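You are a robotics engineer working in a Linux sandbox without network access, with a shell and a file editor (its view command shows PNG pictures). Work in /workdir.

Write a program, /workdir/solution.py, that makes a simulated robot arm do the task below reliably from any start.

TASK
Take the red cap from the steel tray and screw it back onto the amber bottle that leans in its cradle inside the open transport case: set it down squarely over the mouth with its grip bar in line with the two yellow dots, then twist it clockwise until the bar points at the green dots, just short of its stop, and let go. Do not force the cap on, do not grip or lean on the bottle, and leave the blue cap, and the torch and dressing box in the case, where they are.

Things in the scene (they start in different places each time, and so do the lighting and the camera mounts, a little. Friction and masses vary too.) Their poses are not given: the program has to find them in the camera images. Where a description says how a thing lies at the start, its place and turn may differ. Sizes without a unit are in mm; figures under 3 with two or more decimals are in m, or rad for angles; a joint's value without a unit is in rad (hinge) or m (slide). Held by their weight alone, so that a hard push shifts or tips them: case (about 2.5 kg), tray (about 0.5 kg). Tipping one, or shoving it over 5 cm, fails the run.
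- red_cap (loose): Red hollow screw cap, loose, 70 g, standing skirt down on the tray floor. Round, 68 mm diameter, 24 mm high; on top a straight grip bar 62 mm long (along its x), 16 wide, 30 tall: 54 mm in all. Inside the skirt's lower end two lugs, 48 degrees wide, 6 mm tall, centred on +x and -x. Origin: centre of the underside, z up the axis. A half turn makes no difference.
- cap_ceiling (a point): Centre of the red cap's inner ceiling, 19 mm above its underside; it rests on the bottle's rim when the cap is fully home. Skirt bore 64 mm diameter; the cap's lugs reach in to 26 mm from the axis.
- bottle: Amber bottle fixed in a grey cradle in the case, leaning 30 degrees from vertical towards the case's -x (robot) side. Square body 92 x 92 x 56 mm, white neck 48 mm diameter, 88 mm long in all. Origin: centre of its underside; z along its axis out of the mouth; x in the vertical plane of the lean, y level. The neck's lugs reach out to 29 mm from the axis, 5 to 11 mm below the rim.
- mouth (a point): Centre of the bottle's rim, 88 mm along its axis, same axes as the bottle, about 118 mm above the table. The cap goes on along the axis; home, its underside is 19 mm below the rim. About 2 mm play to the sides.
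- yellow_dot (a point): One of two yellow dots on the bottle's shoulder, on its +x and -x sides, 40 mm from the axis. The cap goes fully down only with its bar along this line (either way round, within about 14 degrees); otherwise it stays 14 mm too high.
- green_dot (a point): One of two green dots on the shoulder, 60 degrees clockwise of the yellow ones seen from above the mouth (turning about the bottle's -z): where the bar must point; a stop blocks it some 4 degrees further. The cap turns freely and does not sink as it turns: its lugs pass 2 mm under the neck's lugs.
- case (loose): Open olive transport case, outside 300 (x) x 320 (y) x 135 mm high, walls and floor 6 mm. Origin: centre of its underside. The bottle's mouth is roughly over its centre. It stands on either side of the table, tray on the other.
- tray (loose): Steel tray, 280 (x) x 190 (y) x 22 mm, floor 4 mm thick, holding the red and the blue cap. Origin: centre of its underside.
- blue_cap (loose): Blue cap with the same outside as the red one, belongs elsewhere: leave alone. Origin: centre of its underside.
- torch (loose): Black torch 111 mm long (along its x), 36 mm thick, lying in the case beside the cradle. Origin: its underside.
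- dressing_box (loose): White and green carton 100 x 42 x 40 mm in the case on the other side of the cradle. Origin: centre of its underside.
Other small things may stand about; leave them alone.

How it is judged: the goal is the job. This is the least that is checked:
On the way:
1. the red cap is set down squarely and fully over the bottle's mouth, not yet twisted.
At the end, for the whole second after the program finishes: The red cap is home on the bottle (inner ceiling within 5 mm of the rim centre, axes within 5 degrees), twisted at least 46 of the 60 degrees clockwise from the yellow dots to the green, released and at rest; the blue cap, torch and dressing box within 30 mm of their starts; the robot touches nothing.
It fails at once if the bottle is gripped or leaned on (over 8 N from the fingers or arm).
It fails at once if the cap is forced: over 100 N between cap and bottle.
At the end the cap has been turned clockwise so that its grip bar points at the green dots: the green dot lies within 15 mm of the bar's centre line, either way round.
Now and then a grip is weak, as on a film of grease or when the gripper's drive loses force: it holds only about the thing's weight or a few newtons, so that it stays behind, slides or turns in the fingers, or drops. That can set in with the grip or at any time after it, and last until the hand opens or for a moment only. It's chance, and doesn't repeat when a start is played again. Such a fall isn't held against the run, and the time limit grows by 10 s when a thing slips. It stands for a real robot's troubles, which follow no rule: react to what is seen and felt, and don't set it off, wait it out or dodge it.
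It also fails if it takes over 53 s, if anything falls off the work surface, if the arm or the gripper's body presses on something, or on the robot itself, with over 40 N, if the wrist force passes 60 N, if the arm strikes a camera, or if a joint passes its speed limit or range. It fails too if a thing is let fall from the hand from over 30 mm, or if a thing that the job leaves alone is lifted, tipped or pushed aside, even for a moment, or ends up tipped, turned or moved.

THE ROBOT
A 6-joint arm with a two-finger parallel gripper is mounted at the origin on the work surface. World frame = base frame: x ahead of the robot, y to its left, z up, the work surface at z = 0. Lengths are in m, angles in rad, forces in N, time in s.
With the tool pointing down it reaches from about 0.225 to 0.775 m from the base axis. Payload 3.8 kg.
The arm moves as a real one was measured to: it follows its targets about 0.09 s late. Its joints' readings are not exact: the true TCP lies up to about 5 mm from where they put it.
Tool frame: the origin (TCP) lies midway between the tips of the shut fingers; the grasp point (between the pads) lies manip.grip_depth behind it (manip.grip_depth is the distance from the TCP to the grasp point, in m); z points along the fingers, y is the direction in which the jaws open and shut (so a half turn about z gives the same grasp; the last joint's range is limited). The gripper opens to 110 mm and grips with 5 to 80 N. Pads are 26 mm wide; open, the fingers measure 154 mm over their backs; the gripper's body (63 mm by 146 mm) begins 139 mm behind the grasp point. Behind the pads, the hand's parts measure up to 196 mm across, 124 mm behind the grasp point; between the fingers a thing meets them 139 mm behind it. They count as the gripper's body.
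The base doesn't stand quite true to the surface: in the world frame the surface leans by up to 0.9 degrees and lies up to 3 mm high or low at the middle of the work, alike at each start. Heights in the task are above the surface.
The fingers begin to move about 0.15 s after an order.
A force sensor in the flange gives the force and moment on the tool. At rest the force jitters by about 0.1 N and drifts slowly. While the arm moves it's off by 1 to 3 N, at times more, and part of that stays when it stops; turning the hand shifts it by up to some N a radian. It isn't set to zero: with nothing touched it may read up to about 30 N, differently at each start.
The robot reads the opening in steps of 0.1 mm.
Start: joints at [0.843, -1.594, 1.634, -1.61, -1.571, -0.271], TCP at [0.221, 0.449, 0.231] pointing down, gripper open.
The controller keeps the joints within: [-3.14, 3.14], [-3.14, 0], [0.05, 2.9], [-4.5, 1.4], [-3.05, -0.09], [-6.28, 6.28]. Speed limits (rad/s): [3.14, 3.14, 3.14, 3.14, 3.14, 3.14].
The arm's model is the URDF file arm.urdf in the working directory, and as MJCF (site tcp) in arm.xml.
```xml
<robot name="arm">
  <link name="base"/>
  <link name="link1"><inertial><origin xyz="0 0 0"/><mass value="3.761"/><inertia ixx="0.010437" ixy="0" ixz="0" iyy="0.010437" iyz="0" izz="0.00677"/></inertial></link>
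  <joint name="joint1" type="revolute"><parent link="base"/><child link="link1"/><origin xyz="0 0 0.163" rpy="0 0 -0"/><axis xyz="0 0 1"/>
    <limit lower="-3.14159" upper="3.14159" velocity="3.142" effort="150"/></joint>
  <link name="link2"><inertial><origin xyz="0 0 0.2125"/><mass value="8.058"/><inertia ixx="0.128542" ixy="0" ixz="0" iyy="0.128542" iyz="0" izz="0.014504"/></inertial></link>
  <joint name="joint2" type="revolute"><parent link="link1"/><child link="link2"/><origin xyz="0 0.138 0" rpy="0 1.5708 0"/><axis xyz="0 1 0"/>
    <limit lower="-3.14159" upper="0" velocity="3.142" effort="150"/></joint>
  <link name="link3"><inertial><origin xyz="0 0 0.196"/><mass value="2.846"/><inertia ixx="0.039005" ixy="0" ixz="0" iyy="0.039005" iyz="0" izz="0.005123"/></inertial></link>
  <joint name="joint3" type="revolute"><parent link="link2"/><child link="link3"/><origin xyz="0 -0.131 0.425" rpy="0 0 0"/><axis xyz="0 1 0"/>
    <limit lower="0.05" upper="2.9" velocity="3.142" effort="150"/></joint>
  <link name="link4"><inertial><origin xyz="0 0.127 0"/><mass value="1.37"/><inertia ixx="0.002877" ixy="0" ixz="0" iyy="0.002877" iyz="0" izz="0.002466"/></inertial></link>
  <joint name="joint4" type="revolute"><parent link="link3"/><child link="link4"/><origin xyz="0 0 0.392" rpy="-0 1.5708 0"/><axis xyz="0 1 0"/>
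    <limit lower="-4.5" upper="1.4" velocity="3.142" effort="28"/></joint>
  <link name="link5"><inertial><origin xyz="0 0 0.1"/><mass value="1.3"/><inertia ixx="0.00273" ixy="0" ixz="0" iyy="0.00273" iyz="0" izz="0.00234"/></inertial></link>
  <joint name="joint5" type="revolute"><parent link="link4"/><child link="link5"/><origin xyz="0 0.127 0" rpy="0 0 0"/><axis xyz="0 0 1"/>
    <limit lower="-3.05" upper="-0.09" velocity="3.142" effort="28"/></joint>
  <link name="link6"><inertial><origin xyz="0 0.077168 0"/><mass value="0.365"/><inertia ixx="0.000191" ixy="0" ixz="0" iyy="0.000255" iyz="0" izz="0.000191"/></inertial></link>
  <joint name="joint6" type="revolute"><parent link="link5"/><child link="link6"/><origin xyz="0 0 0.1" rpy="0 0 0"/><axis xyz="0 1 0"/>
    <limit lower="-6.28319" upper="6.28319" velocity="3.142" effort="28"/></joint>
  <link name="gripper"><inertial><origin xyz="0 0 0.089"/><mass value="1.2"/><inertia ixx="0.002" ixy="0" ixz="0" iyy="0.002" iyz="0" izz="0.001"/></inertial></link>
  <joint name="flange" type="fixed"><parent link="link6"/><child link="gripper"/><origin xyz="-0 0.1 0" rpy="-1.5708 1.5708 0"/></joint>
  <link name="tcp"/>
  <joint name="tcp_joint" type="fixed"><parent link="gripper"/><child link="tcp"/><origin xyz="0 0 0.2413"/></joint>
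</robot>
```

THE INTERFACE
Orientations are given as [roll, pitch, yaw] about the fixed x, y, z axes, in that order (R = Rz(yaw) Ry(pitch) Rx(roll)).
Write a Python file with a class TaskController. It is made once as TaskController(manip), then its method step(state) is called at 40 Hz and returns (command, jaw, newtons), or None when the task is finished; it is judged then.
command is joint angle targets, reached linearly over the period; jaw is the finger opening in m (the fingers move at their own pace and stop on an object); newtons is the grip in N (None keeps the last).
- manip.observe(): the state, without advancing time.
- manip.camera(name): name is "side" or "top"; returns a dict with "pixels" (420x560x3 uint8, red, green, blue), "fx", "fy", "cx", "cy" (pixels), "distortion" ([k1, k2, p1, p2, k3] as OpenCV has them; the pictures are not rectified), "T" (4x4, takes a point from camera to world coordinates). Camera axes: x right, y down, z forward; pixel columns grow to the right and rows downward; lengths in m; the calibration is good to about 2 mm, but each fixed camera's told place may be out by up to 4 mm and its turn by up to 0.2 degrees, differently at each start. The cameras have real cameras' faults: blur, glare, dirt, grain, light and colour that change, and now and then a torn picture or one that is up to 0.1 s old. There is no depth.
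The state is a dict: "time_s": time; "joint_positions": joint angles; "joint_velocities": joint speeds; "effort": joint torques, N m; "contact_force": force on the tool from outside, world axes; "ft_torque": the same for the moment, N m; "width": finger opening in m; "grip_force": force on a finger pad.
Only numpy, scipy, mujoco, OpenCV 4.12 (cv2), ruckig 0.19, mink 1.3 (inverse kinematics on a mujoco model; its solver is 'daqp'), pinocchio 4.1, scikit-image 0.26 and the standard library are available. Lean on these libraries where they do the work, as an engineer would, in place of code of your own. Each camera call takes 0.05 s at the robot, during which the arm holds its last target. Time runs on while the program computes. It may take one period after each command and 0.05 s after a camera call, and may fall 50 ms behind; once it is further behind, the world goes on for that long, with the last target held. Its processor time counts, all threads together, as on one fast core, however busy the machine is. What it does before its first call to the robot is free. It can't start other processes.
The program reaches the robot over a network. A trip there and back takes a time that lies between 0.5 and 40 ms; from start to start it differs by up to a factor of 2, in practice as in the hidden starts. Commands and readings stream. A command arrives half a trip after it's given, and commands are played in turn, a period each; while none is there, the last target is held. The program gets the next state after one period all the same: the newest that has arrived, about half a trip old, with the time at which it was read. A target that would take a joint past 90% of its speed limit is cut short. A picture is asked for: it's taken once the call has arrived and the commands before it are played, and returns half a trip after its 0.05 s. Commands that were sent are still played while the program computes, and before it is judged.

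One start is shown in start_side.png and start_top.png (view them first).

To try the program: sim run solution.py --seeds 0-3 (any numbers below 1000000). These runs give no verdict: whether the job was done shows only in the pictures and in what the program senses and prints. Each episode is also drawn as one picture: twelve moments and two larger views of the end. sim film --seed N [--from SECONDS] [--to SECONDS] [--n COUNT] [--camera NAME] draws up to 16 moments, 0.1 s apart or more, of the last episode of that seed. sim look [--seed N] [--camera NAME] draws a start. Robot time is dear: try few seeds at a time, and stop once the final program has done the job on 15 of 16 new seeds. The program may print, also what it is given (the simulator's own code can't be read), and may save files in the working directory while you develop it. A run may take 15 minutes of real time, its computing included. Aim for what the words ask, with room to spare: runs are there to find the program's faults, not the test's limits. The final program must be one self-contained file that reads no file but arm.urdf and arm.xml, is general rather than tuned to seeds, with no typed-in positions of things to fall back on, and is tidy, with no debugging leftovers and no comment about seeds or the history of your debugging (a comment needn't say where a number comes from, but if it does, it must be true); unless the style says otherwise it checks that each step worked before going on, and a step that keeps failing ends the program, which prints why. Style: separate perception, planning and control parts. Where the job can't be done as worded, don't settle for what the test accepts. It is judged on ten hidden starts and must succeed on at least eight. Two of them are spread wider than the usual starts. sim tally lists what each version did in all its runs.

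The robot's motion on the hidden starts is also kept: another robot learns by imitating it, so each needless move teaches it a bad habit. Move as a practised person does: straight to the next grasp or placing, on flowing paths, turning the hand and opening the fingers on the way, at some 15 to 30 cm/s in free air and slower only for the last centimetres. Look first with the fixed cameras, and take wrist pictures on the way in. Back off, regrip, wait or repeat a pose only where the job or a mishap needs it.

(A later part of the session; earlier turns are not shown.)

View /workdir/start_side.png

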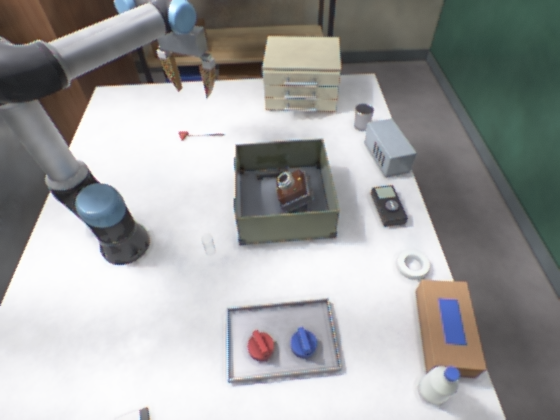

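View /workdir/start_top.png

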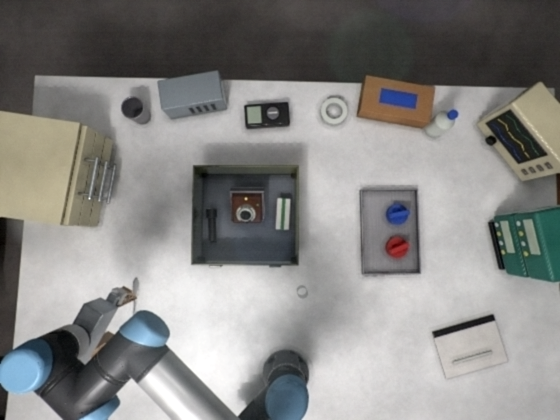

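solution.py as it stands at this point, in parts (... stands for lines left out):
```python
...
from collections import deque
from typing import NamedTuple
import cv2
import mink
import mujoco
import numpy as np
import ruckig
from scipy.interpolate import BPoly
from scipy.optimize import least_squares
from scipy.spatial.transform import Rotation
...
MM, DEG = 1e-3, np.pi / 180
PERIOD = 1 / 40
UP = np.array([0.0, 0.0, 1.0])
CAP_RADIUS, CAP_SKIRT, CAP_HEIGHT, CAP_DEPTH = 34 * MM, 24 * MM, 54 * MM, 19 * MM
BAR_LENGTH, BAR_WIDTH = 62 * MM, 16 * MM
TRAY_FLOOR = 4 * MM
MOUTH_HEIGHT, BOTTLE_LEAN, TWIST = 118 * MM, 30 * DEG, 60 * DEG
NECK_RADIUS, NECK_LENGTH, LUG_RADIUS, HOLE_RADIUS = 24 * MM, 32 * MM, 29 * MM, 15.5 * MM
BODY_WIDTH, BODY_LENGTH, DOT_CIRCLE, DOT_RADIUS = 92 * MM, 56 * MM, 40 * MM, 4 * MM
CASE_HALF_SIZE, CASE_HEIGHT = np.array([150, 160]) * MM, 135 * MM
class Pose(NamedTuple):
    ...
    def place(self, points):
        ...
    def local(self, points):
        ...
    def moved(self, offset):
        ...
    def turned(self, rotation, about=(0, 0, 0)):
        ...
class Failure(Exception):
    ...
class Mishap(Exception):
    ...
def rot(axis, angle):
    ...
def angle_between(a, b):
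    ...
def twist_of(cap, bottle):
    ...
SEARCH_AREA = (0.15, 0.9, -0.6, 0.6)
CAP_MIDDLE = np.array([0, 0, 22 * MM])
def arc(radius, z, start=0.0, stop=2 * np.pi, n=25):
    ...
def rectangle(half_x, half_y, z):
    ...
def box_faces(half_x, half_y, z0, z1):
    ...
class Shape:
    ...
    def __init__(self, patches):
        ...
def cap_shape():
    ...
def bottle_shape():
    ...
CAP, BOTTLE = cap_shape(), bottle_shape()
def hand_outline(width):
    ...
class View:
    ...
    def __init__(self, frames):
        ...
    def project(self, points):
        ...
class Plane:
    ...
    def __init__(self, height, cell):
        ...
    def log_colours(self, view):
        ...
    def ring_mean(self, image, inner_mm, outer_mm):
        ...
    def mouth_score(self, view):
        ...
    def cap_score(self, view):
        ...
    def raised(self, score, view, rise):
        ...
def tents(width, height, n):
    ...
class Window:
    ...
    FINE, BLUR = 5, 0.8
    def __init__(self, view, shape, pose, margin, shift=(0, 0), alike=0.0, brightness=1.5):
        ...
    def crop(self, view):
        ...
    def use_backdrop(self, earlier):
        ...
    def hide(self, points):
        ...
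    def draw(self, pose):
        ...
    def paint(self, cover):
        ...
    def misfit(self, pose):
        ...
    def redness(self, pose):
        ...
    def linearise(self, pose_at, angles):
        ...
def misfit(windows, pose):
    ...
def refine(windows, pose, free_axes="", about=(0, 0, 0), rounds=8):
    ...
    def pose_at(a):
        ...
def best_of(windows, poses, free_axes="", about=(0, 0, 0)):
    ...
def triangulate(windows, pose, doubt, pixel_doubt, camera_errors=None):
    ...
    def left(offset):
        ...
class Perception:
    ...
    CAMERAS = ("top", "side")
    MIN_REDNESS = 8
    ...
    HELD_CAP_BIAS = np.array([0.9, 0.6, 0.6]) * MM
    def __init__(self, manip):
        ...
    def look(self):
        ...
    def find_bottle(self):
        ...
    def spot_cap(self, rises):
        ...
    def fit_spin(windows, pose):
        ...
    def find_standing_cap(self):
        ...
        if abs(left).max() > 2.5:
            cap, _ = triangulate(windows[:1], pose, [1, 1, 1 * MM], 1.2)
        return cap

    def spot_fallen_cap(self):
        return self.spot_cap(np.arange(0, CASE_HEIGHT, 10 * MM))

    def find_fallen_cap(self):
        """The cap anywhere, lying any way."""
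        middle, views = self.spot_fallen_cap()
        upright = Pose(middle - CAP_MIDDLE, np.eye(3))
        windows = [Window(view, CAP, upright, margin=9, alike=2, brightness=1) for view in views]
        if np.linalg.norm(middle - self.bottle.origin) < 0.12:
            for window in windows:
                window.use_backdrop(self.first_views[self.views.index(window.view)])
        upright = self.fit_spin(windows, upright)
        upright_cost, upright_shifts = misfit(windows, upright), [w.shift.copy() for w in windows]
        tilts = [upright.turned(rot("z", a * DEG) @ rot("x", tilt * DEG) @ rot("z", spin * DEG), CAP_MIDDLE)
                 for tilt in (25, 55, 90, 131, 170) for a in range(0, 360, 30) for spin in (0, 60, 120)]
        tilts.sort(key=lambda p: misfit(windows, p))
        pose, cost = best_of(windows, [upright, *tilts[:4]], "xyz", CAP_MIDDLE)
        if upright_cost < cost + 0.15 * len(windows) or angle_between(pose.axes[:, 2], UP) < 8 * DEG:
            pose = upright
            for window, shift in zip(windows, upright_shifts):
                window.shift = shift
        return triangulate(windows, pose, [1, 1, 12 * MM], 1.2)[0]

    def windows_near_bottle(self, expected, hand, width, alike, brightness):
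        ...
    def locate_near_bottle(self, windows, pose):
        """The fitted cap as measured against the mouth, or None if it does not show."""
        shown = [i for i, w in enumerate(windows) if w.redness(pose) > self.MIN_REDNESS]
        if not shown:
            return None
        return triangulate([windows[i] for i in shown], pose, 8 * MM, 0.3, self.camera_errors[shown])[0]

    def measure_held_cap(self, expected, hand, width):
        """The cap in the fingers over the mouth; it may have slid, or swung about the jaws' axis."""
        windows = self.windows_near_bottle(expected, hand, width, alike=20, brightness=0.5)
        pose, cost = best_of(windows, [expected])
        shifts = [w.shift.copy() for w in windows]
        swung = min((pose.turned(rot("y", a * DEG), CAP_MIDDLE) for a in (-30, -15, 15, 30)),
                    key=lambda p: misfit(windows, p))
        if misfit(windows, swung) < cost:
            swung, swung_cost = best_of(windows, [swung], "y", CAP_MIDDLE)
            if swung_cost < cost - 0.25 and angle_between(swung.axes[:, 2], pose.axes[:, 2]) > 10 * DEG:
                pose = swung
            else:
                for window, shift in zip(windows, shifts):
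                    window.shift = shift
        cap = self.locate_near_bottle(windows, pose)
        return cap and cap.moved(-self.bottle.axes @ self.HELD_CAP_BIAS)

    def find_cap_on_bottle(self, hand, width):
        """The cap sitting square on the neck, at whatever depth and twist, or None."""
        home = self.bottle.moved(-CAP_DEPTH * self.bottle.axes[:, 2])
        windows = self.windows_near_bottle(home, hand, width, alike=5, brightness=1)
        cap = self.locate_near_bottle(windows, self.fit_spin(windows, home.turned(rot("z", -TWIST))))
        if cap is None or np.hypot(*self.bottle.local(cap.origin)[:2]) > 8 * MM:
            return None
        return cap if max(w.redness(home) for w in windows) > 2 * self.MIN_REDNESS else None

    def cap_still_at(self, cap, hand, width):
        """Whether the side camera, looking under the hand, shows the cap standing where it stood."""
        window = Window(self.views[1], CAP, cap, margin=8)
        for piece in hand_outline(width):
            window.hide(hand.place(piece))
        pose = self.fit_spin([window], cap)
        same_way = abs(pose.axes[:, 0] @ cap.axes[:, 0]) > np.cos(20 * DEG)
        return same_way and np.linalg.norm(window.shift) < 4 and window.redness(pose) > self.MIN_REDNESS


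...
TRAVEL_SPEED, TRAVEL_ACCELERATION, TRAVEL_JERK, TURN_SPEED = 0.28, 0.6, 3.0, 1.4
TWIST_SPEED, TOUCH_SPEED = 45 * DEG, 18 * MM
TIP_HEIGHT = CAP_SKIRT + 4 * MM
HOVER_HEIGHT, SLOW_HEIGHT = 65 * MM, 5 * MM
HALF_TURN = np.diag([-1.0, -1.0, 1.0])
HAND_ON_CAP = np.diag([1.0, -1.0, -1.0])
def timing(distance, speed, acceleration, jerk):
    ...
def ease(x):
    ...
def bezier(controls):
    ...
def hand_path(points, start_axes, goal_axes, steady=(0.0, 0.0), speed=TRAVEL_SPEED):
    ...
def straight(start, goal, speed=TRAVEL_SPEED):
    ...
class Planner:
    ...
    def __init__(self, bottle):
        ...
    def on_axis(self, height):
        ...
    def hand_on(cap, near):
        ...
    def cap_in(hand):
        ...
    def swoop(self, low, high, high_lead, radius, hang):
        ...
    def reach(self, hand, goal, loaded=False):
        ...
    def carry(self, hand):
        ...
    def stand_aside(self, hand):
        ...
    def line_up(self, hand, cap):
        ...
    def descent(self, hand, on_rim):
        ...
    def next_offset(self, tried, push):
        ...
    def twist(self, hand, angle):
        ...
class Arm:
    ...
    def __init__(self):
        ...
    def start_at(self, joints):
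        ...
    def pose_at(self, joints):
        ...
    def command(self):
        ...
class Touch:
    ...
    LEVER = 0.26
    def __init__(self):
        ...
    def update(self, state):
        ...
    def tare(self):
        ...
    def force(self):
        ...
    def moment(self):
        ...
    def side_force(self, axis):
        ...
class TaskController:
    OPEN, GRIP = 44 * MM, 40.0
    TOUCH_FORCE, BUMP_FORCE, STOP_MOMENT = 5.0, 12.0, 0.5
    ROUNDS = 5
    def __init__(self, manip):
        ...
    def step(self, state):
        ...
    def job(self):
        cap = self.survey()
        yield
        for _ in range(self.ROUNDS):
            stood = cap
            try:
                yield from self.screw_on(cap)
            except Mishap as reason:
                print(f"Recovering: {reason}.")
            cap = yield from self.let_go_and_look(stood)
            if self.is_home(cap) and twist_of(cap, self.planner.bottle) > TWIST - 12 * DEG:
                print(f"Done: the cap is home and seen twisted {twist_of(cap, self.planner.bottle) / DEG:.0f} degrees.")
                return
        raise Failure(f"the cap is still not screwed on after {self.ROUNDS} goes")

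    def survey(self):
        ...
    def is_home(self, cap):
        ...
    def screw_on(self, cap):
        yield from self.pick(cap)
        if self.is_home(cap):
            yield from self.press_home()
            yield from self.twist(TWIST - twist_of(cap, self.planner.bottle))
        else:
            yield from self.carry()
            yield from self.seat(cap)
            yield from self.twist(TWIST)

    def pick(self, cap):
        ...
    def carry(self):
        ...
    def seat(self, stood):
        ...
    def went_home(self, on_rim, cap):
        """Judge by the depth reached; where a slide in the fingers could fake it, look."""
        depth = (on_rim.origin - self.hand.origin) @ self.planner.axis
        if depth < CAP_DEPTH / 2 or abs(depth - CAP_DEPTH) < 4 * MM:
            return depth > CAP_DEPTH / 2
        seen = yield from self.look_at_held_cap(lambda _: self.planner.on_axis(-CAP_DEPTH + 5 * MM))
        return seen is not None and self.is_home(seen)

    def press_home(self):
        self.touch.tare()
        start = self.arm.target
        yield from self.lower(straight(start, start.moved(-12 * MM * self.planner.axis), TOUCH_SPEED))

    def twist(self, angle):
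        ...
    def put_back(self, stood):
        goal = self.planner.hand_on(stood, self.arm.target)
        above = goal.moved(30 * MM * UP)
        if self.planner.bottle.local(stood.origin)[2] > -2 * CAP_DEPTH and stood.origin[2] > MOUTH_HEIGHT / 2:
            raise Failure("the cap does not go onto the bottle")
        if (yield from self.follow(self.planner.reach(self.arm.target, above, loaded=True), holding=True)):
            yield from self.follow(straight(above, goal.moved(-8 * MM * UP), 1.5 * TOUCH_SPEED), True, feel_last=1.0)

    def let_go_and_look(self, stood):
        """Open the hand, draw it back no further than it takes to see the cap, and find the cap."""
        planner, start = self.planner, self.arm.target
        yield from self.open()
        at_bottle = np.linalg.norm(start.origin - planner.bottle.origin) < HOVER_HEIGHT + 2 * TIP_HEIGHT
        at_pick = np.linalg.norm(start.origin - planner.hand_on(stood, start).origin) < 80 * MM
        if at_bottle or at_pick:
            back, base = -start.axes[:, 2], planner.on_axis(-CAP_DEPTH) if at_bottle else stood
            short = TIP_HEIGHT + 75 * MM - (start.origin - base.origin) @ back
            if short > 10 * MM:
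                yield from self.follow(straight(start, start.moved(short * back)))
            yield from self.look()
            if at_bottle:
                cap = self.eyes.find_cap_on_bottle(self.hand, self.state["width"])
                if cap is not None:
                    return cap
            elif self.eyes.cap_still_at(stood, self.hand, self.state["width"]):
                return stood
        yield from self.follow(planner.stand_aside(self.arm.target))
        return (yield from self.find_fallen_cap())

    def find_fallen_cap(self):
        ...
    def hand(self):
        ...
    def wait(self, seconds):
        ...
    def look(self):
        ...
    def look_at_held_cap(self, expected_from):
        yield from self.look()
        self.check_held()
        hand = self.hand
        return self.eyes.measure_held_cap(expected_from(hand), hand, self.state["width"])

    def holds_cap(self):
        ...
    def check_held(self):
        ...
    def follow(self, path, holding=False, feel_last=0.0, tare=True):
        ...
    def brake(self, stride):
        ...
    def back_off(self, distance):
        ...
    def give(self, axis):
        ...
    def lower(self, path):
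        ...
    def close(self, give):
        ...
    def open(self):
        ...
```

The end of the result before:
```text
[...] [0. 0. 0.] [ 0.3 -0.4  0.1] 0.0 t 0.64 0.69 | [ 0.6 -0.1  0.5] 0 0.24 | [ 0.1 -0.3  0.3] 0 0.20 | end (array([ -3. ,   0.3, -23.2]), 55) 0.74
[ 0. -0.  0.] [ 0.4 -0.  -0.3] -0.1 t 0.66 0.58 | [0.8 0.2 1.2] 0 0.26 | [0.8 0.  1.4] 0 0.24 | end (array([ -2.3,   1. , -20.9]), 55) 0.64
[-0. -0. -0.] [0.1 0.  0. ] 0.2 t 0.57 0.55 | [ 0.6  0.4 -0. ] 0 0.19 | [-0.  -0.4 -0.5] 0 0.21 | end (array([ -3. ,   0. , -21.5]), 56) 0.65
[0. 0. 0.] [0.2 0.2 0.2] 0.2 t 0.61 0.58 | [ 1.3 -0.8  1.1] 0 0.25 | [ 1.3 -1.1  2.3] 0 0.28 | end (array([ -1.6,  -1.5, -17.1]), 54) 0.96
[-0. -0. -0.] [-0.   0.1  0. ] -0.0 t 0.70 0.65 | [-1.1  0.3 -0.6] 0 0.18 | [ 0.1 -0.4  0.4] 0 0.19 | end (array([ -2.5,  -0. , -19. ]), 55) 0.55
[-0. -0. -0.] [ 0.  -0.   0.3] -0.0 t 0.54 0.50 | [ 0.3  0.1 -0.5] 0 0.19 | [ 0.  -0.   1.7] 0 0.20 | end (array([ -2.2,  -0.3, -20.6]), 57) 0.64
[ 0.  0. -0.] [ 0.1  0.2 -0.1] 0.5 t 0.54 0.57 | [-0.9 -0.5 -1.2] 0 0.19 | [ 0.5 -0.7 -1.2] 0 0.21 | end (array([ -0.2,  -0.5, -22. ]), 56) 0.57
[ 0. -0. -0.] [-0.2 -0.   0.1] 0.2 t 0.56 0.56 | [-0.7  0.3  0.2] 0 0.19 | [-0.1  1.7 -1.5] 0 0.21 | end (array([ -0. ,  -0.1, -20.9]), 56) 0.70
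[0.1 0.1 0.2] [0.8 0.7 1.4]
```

```bash
cd /workdir; cat > devwrap.py <<'E'

# ---- development wrapper
import pickle, os
np.set_printoptions(precision=1,suppress=True,linewidth=200)
_Base=TaskController
class TaskController(_Base):
    def __init__(s,m):
        s.log=[]; s.looks=[]; s.tag=''; s.m=m
        super().__init__(m)
        lk=s.eyes.look
        def look():
            lk(); s.looks.append((s.state['time_s'],s.tag,s.eyes.views,s.hand,s.state['width']))
        s.eyes.look=look
        for n in ('measure_held_cap','find_cap_on_bottle','find_fallen_cap','cap_still_at'):
            def w(*a,f=getattr(s.eyes,n),n=n):
                r=f(*a); b=s.planner.bottle
                if isinstance(r,Pose): print('  %.1f'%s.state['time_s'],n,b.local(r.origin)*1e3,'tilt to bottle %.0f to up %.0f twist %.0f'%(angle_between(r.axes[:,2],b.axes[:,2])/DEG,angle_between(r.axes[:,2],UP)/DEG,twist_of(r,b)/DEG), r.origin*1e3)
                else: print('  %.1f'%s.state['time_s'],n,r)
                return r
            setattr(s.eyes,n,w)
        for n in ('pick','carry','seat','twist','put_back','let_go_and_look','press_home'):
            def w(*a,f=getattr(s,n),n=n):
                s.tag=n; return (yield from f(*a))
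            setattr(s,n,w)
        def wh(on,cap,f=s.went_home):
            print('  %.1f depth %.1f'%(s.state['time_s'],(on.origin-s.hand.origin)@s.planner.axis*1e3),'aside',(s.hand.origin-on.origin)@s.planner.bottle.axes[:,:2]*1e3,'F',s.touch.force@s.planner.bottle.axes)
            return (yield from f(on,cap))
        s.went_home=wh
    def step(s,st):
        r=super().step(st)
        s.log.append(dict(st,tag=s.tag,cp=s.arm.target.origin,cR=s.arm.target.axes,mp=s.hand.origin,mR=s.hand.axes,jaw=s.jaw,F=s.touch.force,M=s.touch.moment))
        if r is None and s.planner:
            b=s.planner.bottle; os.makedirs('runs',exist_ok=True)
            name='runs/%d%s.pkl'%(b.origin[0]*1e6,globals().get('SUFFIX',''))
            L=[(t,g,[dict(pixels=v.image.astype(np.uint8),fx=v.focal[0],fy=v.focal[1],cx=v.centre[0],cy=v.centre[1],distortion=v.distortion,T=np.c_[v.pose.axes,v.pose.origin]) for v in V],tuple(h),w) for t,g,V,h,w in s.looks]
            pickle.dump((s.log,L,tuple(b)),open(name,'wb'))
            H=[l for l in s.log if l['tag'] in('carry','seat','twist')]; T=[l for l in s.log if l['tag']=='twist']
            print(' ',name,'mouth',b.origin*1e3,'grip min %.1f width %.1f..%.1f'%(min([l['grip_force'] for l in H]+[99]),min([l['width'] for l in H]+[1])*1e3,max([l['width'] for l in H]+[0])*1e3), T and 'twist %.1f Mz %.2f Fmax %.1f'%(Rotation.from_matrix(T[0]['mR'].T@T[-1]['cR']).magnitude()/DEG,max(l['M']@b.axes[:,2] for l in T),max(np.linalg.norm(l['F']) for l in T)))
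        return r if r is None else s.fault(r)
    def fault(s,r): return r
E
cat > rundev.sh <<'E'
cat solution.py devwrap.py $2 > dev.py; sim run dev.py --seeds $1 | grep -v -E "printed:|drawn" | sed 's/(forces smoothed.*limit)//'
E
sh rundev.sh 12-15
```

```text
seed 12: ran (14.37 s, 1.06 s of it while the program computed)
  peaks : {'wrist_N': 12.42, 'joint_speed': 0.42}
      7.1 measure_held_cap [-3.6 -3.8 64. ] tilt to bottle 0 to up 30 twist 0 [ 519.2 -153.1  172.3]
      9.5 depth 17.5 aside [ 0.5 -0.2] F [ 0.8 -1.4  0.8]
      12.9 find_cap_on_bottle [ -0.5  -2.1 -17.6] tilt to bottle 0 to up 30 twist 54 [ 562.4 -158.4  103.2]
    Done: the cap is home and seen twisted 54 degrees.
      runs/554487.pkl mouth [ 554.5 -155.   118.7] grip min 40.0 width 13.8..13.9 twist 60.0 Mz 0.29 Fmax 3.7
seed 13: ran (13.87 s, 0.68 s of it while the program computed)
  peaks : {'wrist_N': 11.97, 'joint_speed': 0.25}
      6.6 measure_held_cap [-1.3 -1.2 62.1] tilt to bottle 0 to up 30 twist 0 [ 552.4 -195.6  171.5]
      9.0 depth 18.8 aside [ 0.4 -0.1] F [ 0.4 -0.8  1.9]
      12.4 find_cap_on_bottle [ -2.6   1.3 -21. ] tilt to bottle 0 to up 30 twist 55 [ 592.8 -197.7   98.9]
    Done: the cap is home and seen twisted 55 degrees.
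      runs/584466.pkl mouth [ 584.5 -198.   118.4] grip min 40.0 width 13.9..13.9 twist 60.0 Mz -0.01 Fmax 4.9
seed 14: ran (13.82 s, 0.69 s of it while the program computed)
  peaks : {'wrist_N': 11.47, 'joint_speed': 0.28}
      6.5 measure_held_cap [ 0.8 -3.7 64.2] tilt to bottle 0 to up 30 twist 0 [ 602.2 -202.6  172.9]
      8.9 depth 18.5 aside [ 0.3 -0.2] F [-0.1  0.8  1.9]
      12.3 find_cap_on_bottle [ -1.1   0.1 -21.4] tilt to bottle 0 to up 30 twist 57 [ 642.1 -191.6   97.8]
    Done: the cap is home and seen twisted 57 degrees.
      runs/632449.pkl mouth [ 632.4 -193.4  116.9] grip min 40.0 width 13.9..13.9 twist 60.0 Mz 0.01 Fmax 2.9
seed 15: ran (15.43 s, 0.87 s of it while the program computed)
  peaks : {'wrist_N': 9.95, 'joint_speed': 0.35}
      7.8 measure_held_cap [ 1.9 -1.  68.3] tilt to bottle 0 to up 30 twist -0 [420.3 293.2 177.2]
      10.4 depth 20.2 aside [0.3 0.1] F [0.5 0.2 2.9]
      13.8 find_cap_on_bottle [ -1.2  -1.4 -17.8] tilt to bottle 0 to up 30 twist 53 [459.3 282.9 101.2]
    Done: the cap is home and seen twisted 53 degrees.
      runs/452018.pkl mouth [452.  286.2 117.2] grip min 40.0 width 13.9..13.9 twist 60.0 Mz 0.03 Fmax 3.0
4 run
```

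```bash
cd /workdir; ls; cat > f_stop.py <<'E'

SUFFIX='stop'
_B2=TaskController
class TaskController(_B2):
    def twist(s,angle):
        axis=s.planner.axis; start=s.arm.target
        yield from super().twist(angle-8*DEG)
        yield from s.wait(.2); out=[]
        for i in range(160):
            s.arm.target=s.arm.target.turned(rot('z',.15*DEG)).moved(s.give(axis)); yield
            a=Rotation.from_matrix(start.axes.T@s.hand.axes).magnitude()/DEG
            if i%7==0: out.append('%.0f:%.2f'%(a,s.touch.moment@axis))
            if s.touch.moment@axis>.5: break
        print(*out,'stop',round(a,1))
        s.arm.target=Pose(s.arm.target.origin,start.axes@rot('z',60*DEG)); yield from s.wait(.4)
E
sh rundev.sh 12,15 f_stop.py
cat > endpic.py <<'E'
import pickle,glob,sys
from solution import *
rows=[]
for f in sys.argv[1:]:
    log,L,b=pickle.load(open(f,'rb')); b=Pose(*b); row=[]
    P=Perception(None); P.views=[View([x]*3) for x in L[0][2]]; P.find_bottle()
    for fr,er in zip(L[-1][2],P.camera_errors):
        v=View([fr]*3); c=(v.project(b.origin)).astype(int)-24; z=9
        a=v.image[c[1]:c[1]+48,c[0]:c[0]+48,::-1]; a=np.clip(a/np.percentile(a,99.5),0,1)**.7*255
        a=cv2.resize(a,None,fx=z,fy=z,interpolation=cv2.INTER_CUBIC).clip(0,255).astype(np.uint8).copy(); a2=a.copy()
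        cap=b.moved(-CAP_DEPTH*b.axes[:,2]).turned(rot('z',-TWIST))
        uv=(v.project(cap.place(rectangle(.031,.008,.054)[[0,1,3,2]]))+er-c+.5)*z
        cv2.polylines(a2,[uv.astype(np.int32)],True,(255,255,0),1); row+=[a,a2]
    rows.append(np.hstack(row))
cv2.imwrite('h.png',np.vstack(rows))
E
python endpic.py runs/554487.pkl runs/584466.pkl runs/632449.pkl runs/452018.pkl
```

View /workdir/h.png

```text
arm.urdf
arm.xml
bs.png
bt.png
caseyaw.py
crop.py
cs.png
ct.png
data
dev.py
devwrap.py
fb.png
fc.png
h.png
jit.py
logs
logs0
m_side.png
m_top.png
mont.py
off.py
perc.py
pics
probe.py
proto.py
proto_ctl.py
rundev.sh
runs
solution.py
start_side.png
start_top.png
tb.txt
tc.txt
th.py
th2.py
th3.py
th4.py
tp.py
tune.py
v1.py
v2.py
v3.py
v4.py
seed 12: ran (17.49 s, 0.72 s of it while the program computed)
  peaks : {'wrist_N': 11.57, 'joint_speed': 0.43}
      6.6 measure_held_cap [-3.6 -3.7 63.9] tilt to bottle 0 to up 30 twist 0 [ 519.3 -153.1  172.2]
      9.5 depth 25.6 aside [ 0.4 -0.2] F [ 1.  -0.9  1. ]
      9.9 measure_held_cap [  1.9  -0.5 -17.4] tilt to bottle 0 to up 30 twist 0 [ 564.6 -157.1  104.6]
    52:0.28 53:0.28 54:0.26 55:0.25 56:0.26 57:0.29 58:0.29 59:0.31 60:0.35 61:0.39 62:0.38 63:0.44 stop 63.8
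      15.9 find_cap_on_bottle [  0.   -1.1 -17.8] tilt to bottle 0 to up 30 twist 57 [ 563.2 -157.5  103.2]
    Done: the cap is home and seen twisted 57 degrees.
      runs/554487stop.pkl mouth [ 554.5 -155.   118.7] grip min 24.7 width 13.7..14.6 twist 60.0 Mz 0.53 Fmax 6.6
seed 15: ran (17.48 s, 0.54 s of it while the program computed)
  peaks : {'wrist_N': 11.1, 'joint_speed': 0.35}
      7.7 measure_held_cap [ 2.  -1.  68.5] tilt to bottle 0 to up 30 twist -0 [420.3 293.1 177.5]
      10.2 depth 20.1 aside [0.3 0.1] F [0.5 1.1 4. ]
    52:0.02 53:0.01 54:0.04 55:0.02 56:0.02 57:0.03 58:0.03 59:0.03 60:0.06 61:0.12 62:0.32 63:0.50 stop 63.1
      16.1 find_cap_on_bottle [ -1.2  -1.4 -18. ] tilt to bottle 0 to up 30 twist 53 [459.4 282.9 101. ]
    Done: the cap is home and seen twisted 53 degrees.
      runs/452018stop.pkl mouth [452.  286.2 117.2] grip min 40.0 width 13.9..14.1 twist 60.0 Mz 0.53 Fmax 4.2
2 run
```

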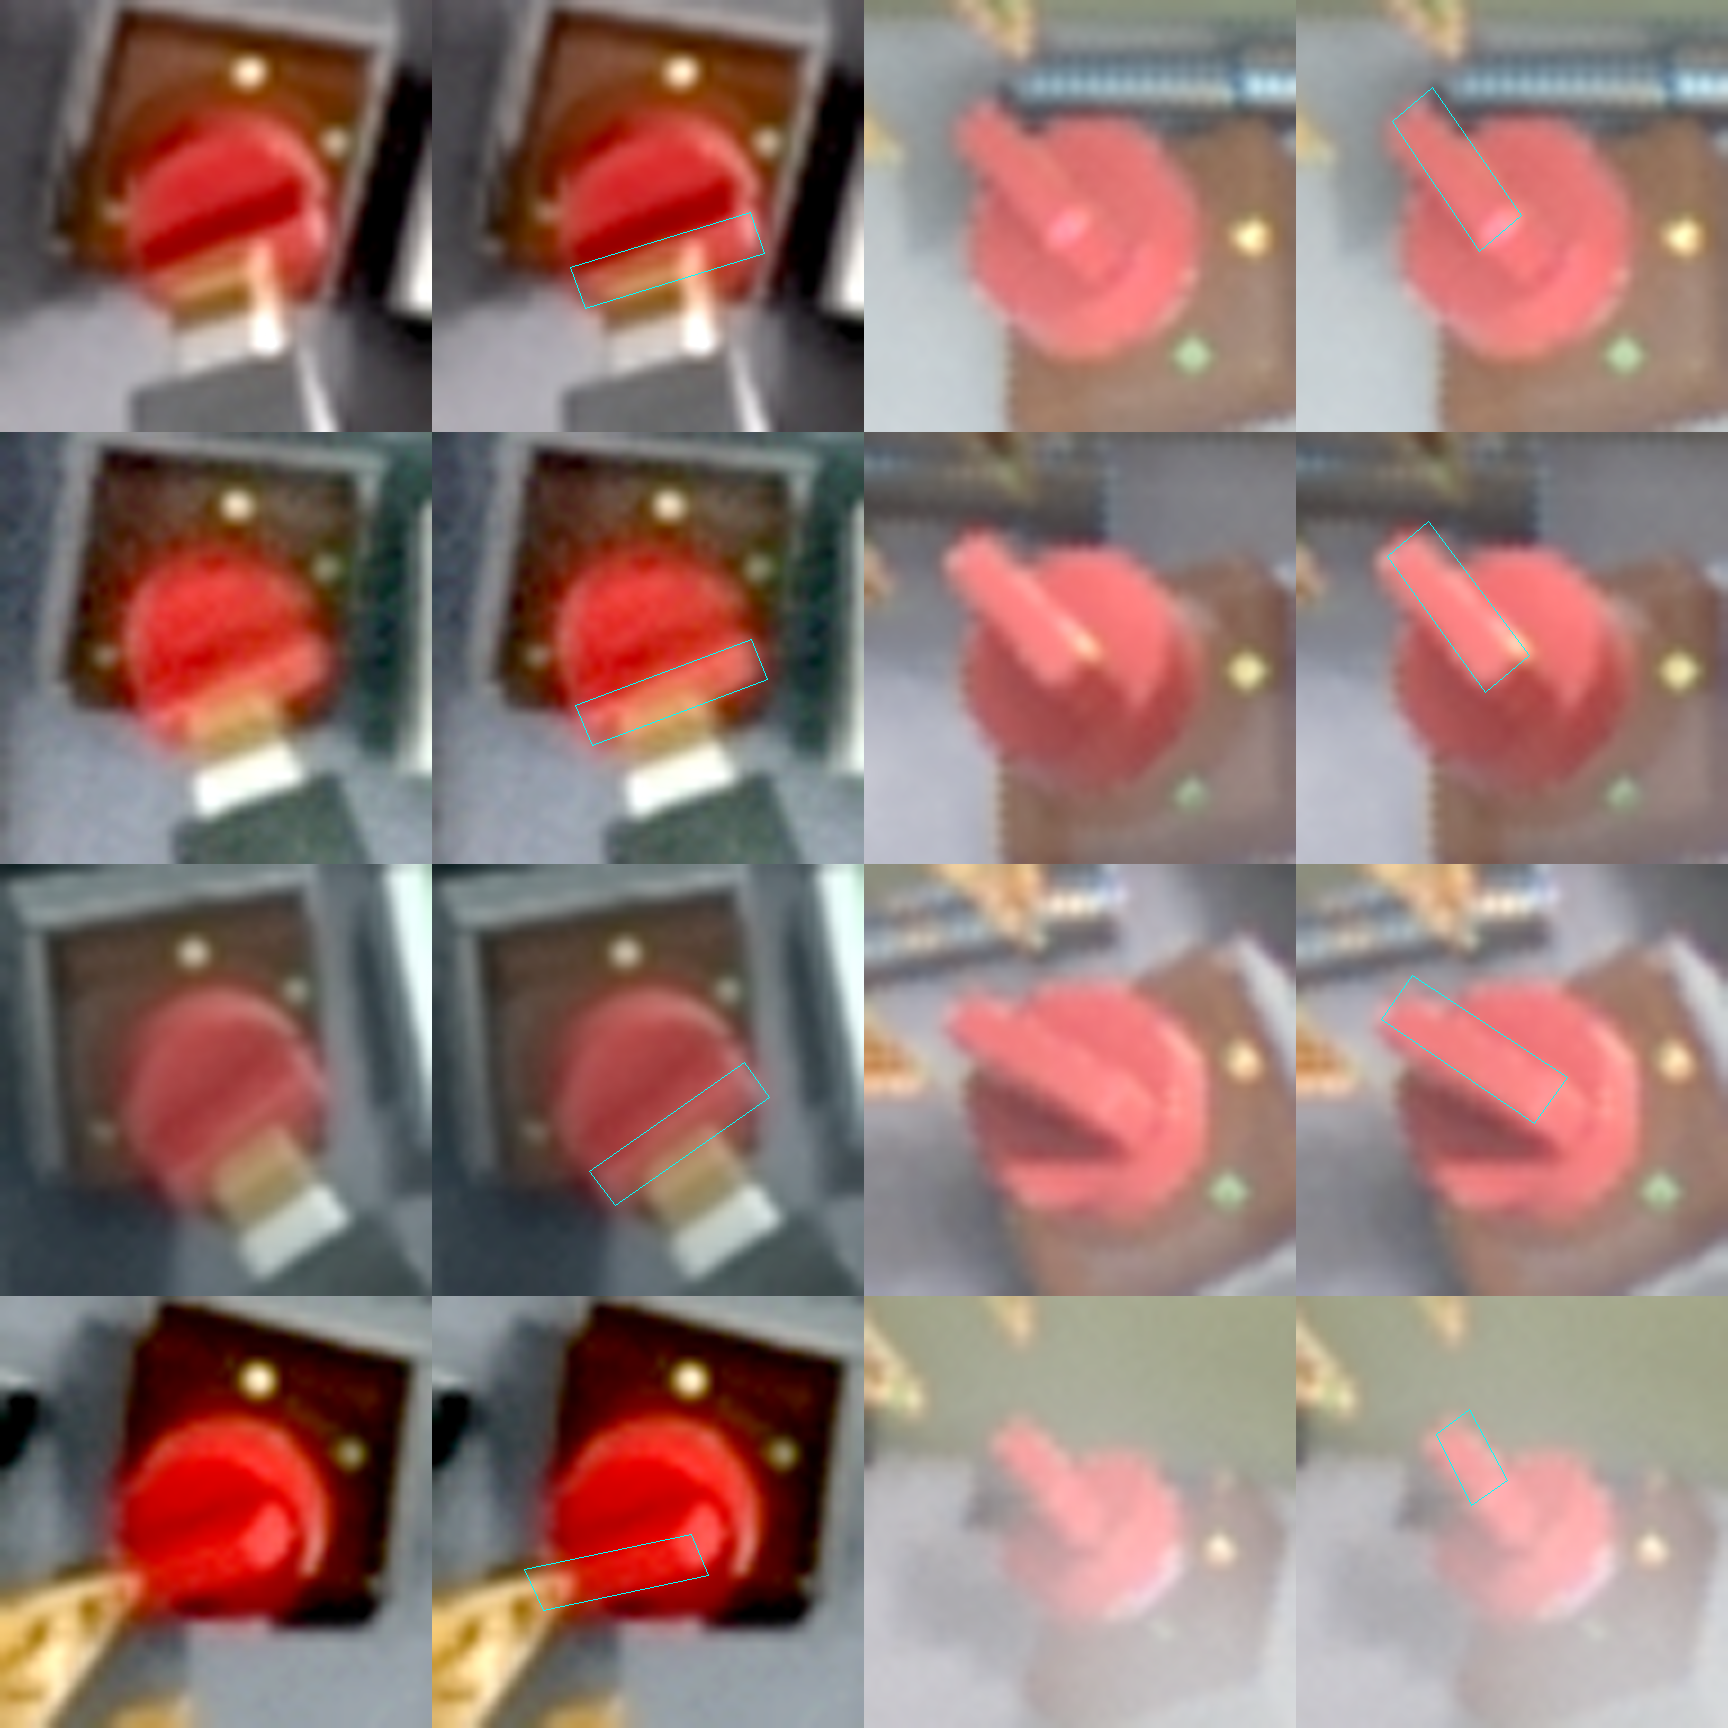

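```bash
cd /workdir; cat > v5.py <<'E'
import pickle,sys
from solution import *
np.set_printoptions(precision=2,suppress=True,linewidth=200)
log,L,b=pickle.load(open(sys.argv[1],'rb')); b=Pose(*b); t0,t1,n=map(float,sys.argv[2:5])
for l in [l for l in log if t0<=l['time_s']<=t1][::int(n)]:
    print('%.2f'%l['time_s'],l['tag'][:6],b.local(l['mp'])*1e3,l['F']@b.axes,l['M']@b.axes,'%.1f %.1f'%(l['width']*1e3,l['grip_force']))
E
python v5.py runs/554487stop.pkl 8.6 11.8 4; echo; python v5.py runs/554487.pkl 9.2 12 4
```

```text
8.60 seat [ 3.4   3.74 17.37] [-0.19  0.24 -0.21] [-0.1  -0.03  0.03] 14.0 24.7
8.70 seat [ 3.4   3.74 15.57] [0.18 0.14 0.07] [-0.1  -0.02  0.01] 14.0 24.7
8.80 seat [ 3.4   3.73 13.77] [0.01 0.15 0.12] [-0.09 -0.03  0.01] 14.0 24.7
8.90 seat [ 3.4   3.72 11.97] [-0.74 -0.    1.8 ] [-0.11 -0.13  0.04] 14.0 24.7
9.00 seat [ 3.62  3.7  10.31] [0.46 0.49 3.23] [-0.03 -0.1   0.  ] 14.1 24.7
9.10 seat [3.66 3.68 8.54] [1.03 0.21 3.8 ] [-0.03 -0.1  -0.02] 14.2 24.7
9.20 seat [3.66 3.69 6.74] [ 0.83 -0.36  3.6 ] [-0.04 -0.09 -0.03] 14.4 24.7
9.30 seat [3.67 3.65 4.94] [0.77 0.07 3.11] [-0.08 -0.1  -0.03] 14.5 24.7
9.40 seat [3.79 3.61 3.28] [-3.36  1.35 19.38] [ 0.42  1.02 -0.02] 13.8 41.0
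9.50 seat [3.76 3.55 3.41] [ 1.2  -1.51  0.43] [-0.41 -0.29  0.01] 13.8 40.6
9.60 seat [3.58 3.52 3.46] [ 1.16 -2.04 -0.27] [-0.52 -0.36  0.01] 13.8 40.6
10.07 twist [3.6  3.49 3.47] [ 1.23 -1.58  0.21] [-0.47 -0.34  0.02] 13.8 40.6
10.18 twist [3.64 3.44 3.44] [ 0.73 -1.05 -0.15] [-0.3  -0.19  0.01] 13.8 40.6
10.28 twist [3.67 3.38 3.42] [ 0.35 -0.55 -1.15] [-0.28 -0.17  0.04] 13.8 40.6
10.38 twist [3.72 3.32 3.42] [-0.05 -0.47  0.64] [-0.22 -0.18  0.04] 13.8 40.6
10.47 twist [3.78 3.26 3.43] [ 0.64 -1.47 -0.52] [-0.44 -0.27  0.07] 13.8 40.6
10.57 twist [3.85 3.04 3.46] [ 0.77 -1.61 -0.73] [-0.69 -0.26  0.09] 13.8 40.6
10.68 twist [3.97 2.83 3.48] [ 0.74 -1.71  0.53] [-0.61 -0.31  0.12] 13.8 40.6
10.78 twist [4.07 2.66 3.46] [ 0.34 -1.5  -0.06] [-0.34 -0.31  0.14] 13.8 40.6
10.88 twist [4.13 2.44 3.46] [-0.35 -2.3   0.41] [-0.59 -0.15  0.15] 13.8 40.6
10.97 twist [4.2  2.2  3.47] [ 0.55 -1.52  1.21] [-0.63 -0.18  0.18] 13.8 40.6
11.07 twist [4.3  2.02 3.47] [ 0.67 -0.41 -0.48] [-0.56 -0.22  0.21] 13.8 40.6
11.18 twist [4.32 1.78 3.46] [-0.83 -2.53 -0.04] [-0.62 -0.03  0.2 ] 13.8 40.6
11.28 twist [4.36 1.54 3.47] [-1.56 -1.39  1.76] [-0.65 -0.02  0.24] 13.8 40.6
11.38 twist [4.4  1.34 3.49] [-1.03 -1.14  1.29] [-0.5  -0.1   0.23] 13.8 40.6
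11.47 twist [4.44 1.2  3.5 ] [-0.94 -1.76  2.34] [-0.5  -0.05  0.24] 13.8 40.6
11.57 twist [4.44 1.05 3.48] [-0.35 -0.45  2.55] [-0.44 -0.01  0.28] 13.8 40.6
11.68 twist [4.48 0.97 3.49] [-0.55  0.12  1.85] [-0.32 -0.01  0.28] 13.8 40.6
11.78 twist [4.48 0.95 3.5 ] [-0.62  0.    2.04] [-0.31 -0.04  0.28] 13.8 40.6

9.20 seat [ 3.42  3.83 15.49] [-0.02 -0.23  0.35] [-0.04 -0.   -0.01] 13.8 40.0
9.30 seat [ 3.43  3.83 13.69] [-0.08  0.22 -0.08] [-0.07 -0.01  0.  ] 13.8 40.0
9.40 seat [ 3.45  3.82 11.91] [-0.74 -0.02  3.32] [-0.03 -0.1   0.01] 13.8 40.0
9.50 seat [ 4.12  3.68 11.35] [ 1.5  -0.56  4.67] [-0.07 -0.5  -0.01] 13.8 40.0
9.60 twist [ 3.7   3.59 11.45] [ 0.53 -1.85 -0.37] [-0.52 -0.37  0.02] 13.8 40.0
9.70 twist [ 3.71  3.51 11.44] [ 0.18 -1.24 -0.52] [-0.34 -0.24  0.02] 13.8 40.0
9.80 twist [ 3.75  3.42 11.43] [-0.34 -0.88  0.43] [-0.23 -0.15  0.04] 13.8 40.0
9.90 twist [ 3.79  3.39 11.42] [-0.41 -1.23  0.28] [-0.24 -0.14  0.05] 13.8 40.0
10.00 twist [ 3.83  3.31 11.43] [ 0.11 -0.65  0.42] [-0.51 -0.25  0.1 ] 13.8 40.0
10.10 twist [ 3.91  3.12 11.46] [-0.53 -1.6  -1.52] [-0.72 -0.28  0.12] 13.8 40.0
10.20 twist [ 3.99  2.89 11.45] [-0.36 -1.6  -0.54] [-0.6  -0.24  0.13] 13.8 40.0
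10.30 twist [ 4.1   2.72 11.46] [ 0.28 -0.67 -0.61] [-0.31 -0.19  0.13] 13.8 40.0
10.40 twist [ 4.15  2.52 11.46] [-0.22 -1.79  1.24] [-0.58 -0.14  0.15] 13.8 40.0
10.50 twist [ 4.2   2.31 11.46] [-1.07 -1.6   0.52] [-0.6  -0.14  0.18] 13.8 40.0
10.60 twist [ 4.29  2.14 11.47] [-0.56 -1.08  0.55] [-0.49 -0.27  0.21] 13.8 40.0
10.70 twist [ 4.33  1.9  11.47] [-1.21 -1.57  1.74] [-0.62 -0.08  0.24] 13.8 40.0
10.80 twist [ 4.38  1.67 11.48] [-0.68 -2.1   0.63] [-0.61 -0.    0.23] 13.8 40.0
10.90 twist [ 4.44  1.48 11.5 ] [-1.97 -1.27  1.07] [-0.52 -0.18  0.25] 13.8 40.0
11.00 twist [ 4.44  1.23 11.5 ] [-1.06 -1.49  1.32] [-0.71  0.02  0.28] 13.8 40.0
11.10 twist [ 4.44  1.   11.49] [-1.81 -1.45  1.71] [-0.64  0.05  0.29] 13.8 40.0
11.20 twist [ 4.44  0.83 11.5 ] [-1.38 -2.19  0.74] [-0.38  0.01  0.24] 13.8 40.0
11.30 let_go [ 4.45  0.73 11.51] [-2.63 -0.72  2.74] [-0.19  0.17  0.29] 13.8 40.0
11.40 let_go [ 4.43  0.73 11.5 ] [-2.57 -0.68  3.49] [-0.15  0.22  0.29] 13.8 40.0
11.50 let_go [ 4.39  0.84 11.45] [-1.39 -0.45  0.4 ] [ 0.11 -0.1   0.23] 22.9 0.0
11.60 let_go [ 4.34  0.87 11.4 ] [ 0.71  0.23 -0.47] [ 0.05 -0.1  -0.01] 41.2 0.0
11.70 let_go [ 4.25  0.9  11.95] [ 0.22  0.81 -1.15] [ 0.04 -0.1   0.  ] 43.6 0.0
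11.80 let_go [ 4.14  0.93 15.24] [ 0.19  1.1  -2.04] [ 0.03 -0.07  0.01] 44.0 0.0
11.90 let_go [ 4.07  0.94 23.53] [ 0.74  1.53 -2.77] [ 0.01 -0.08  0.02] 44.0 0.0
12.00 let_go [ 4.18  0.9  36.56] [ 1.16 -0.15 -2.6 ] [ 0.01 -0.03  0.01] 44.0 0.0
```

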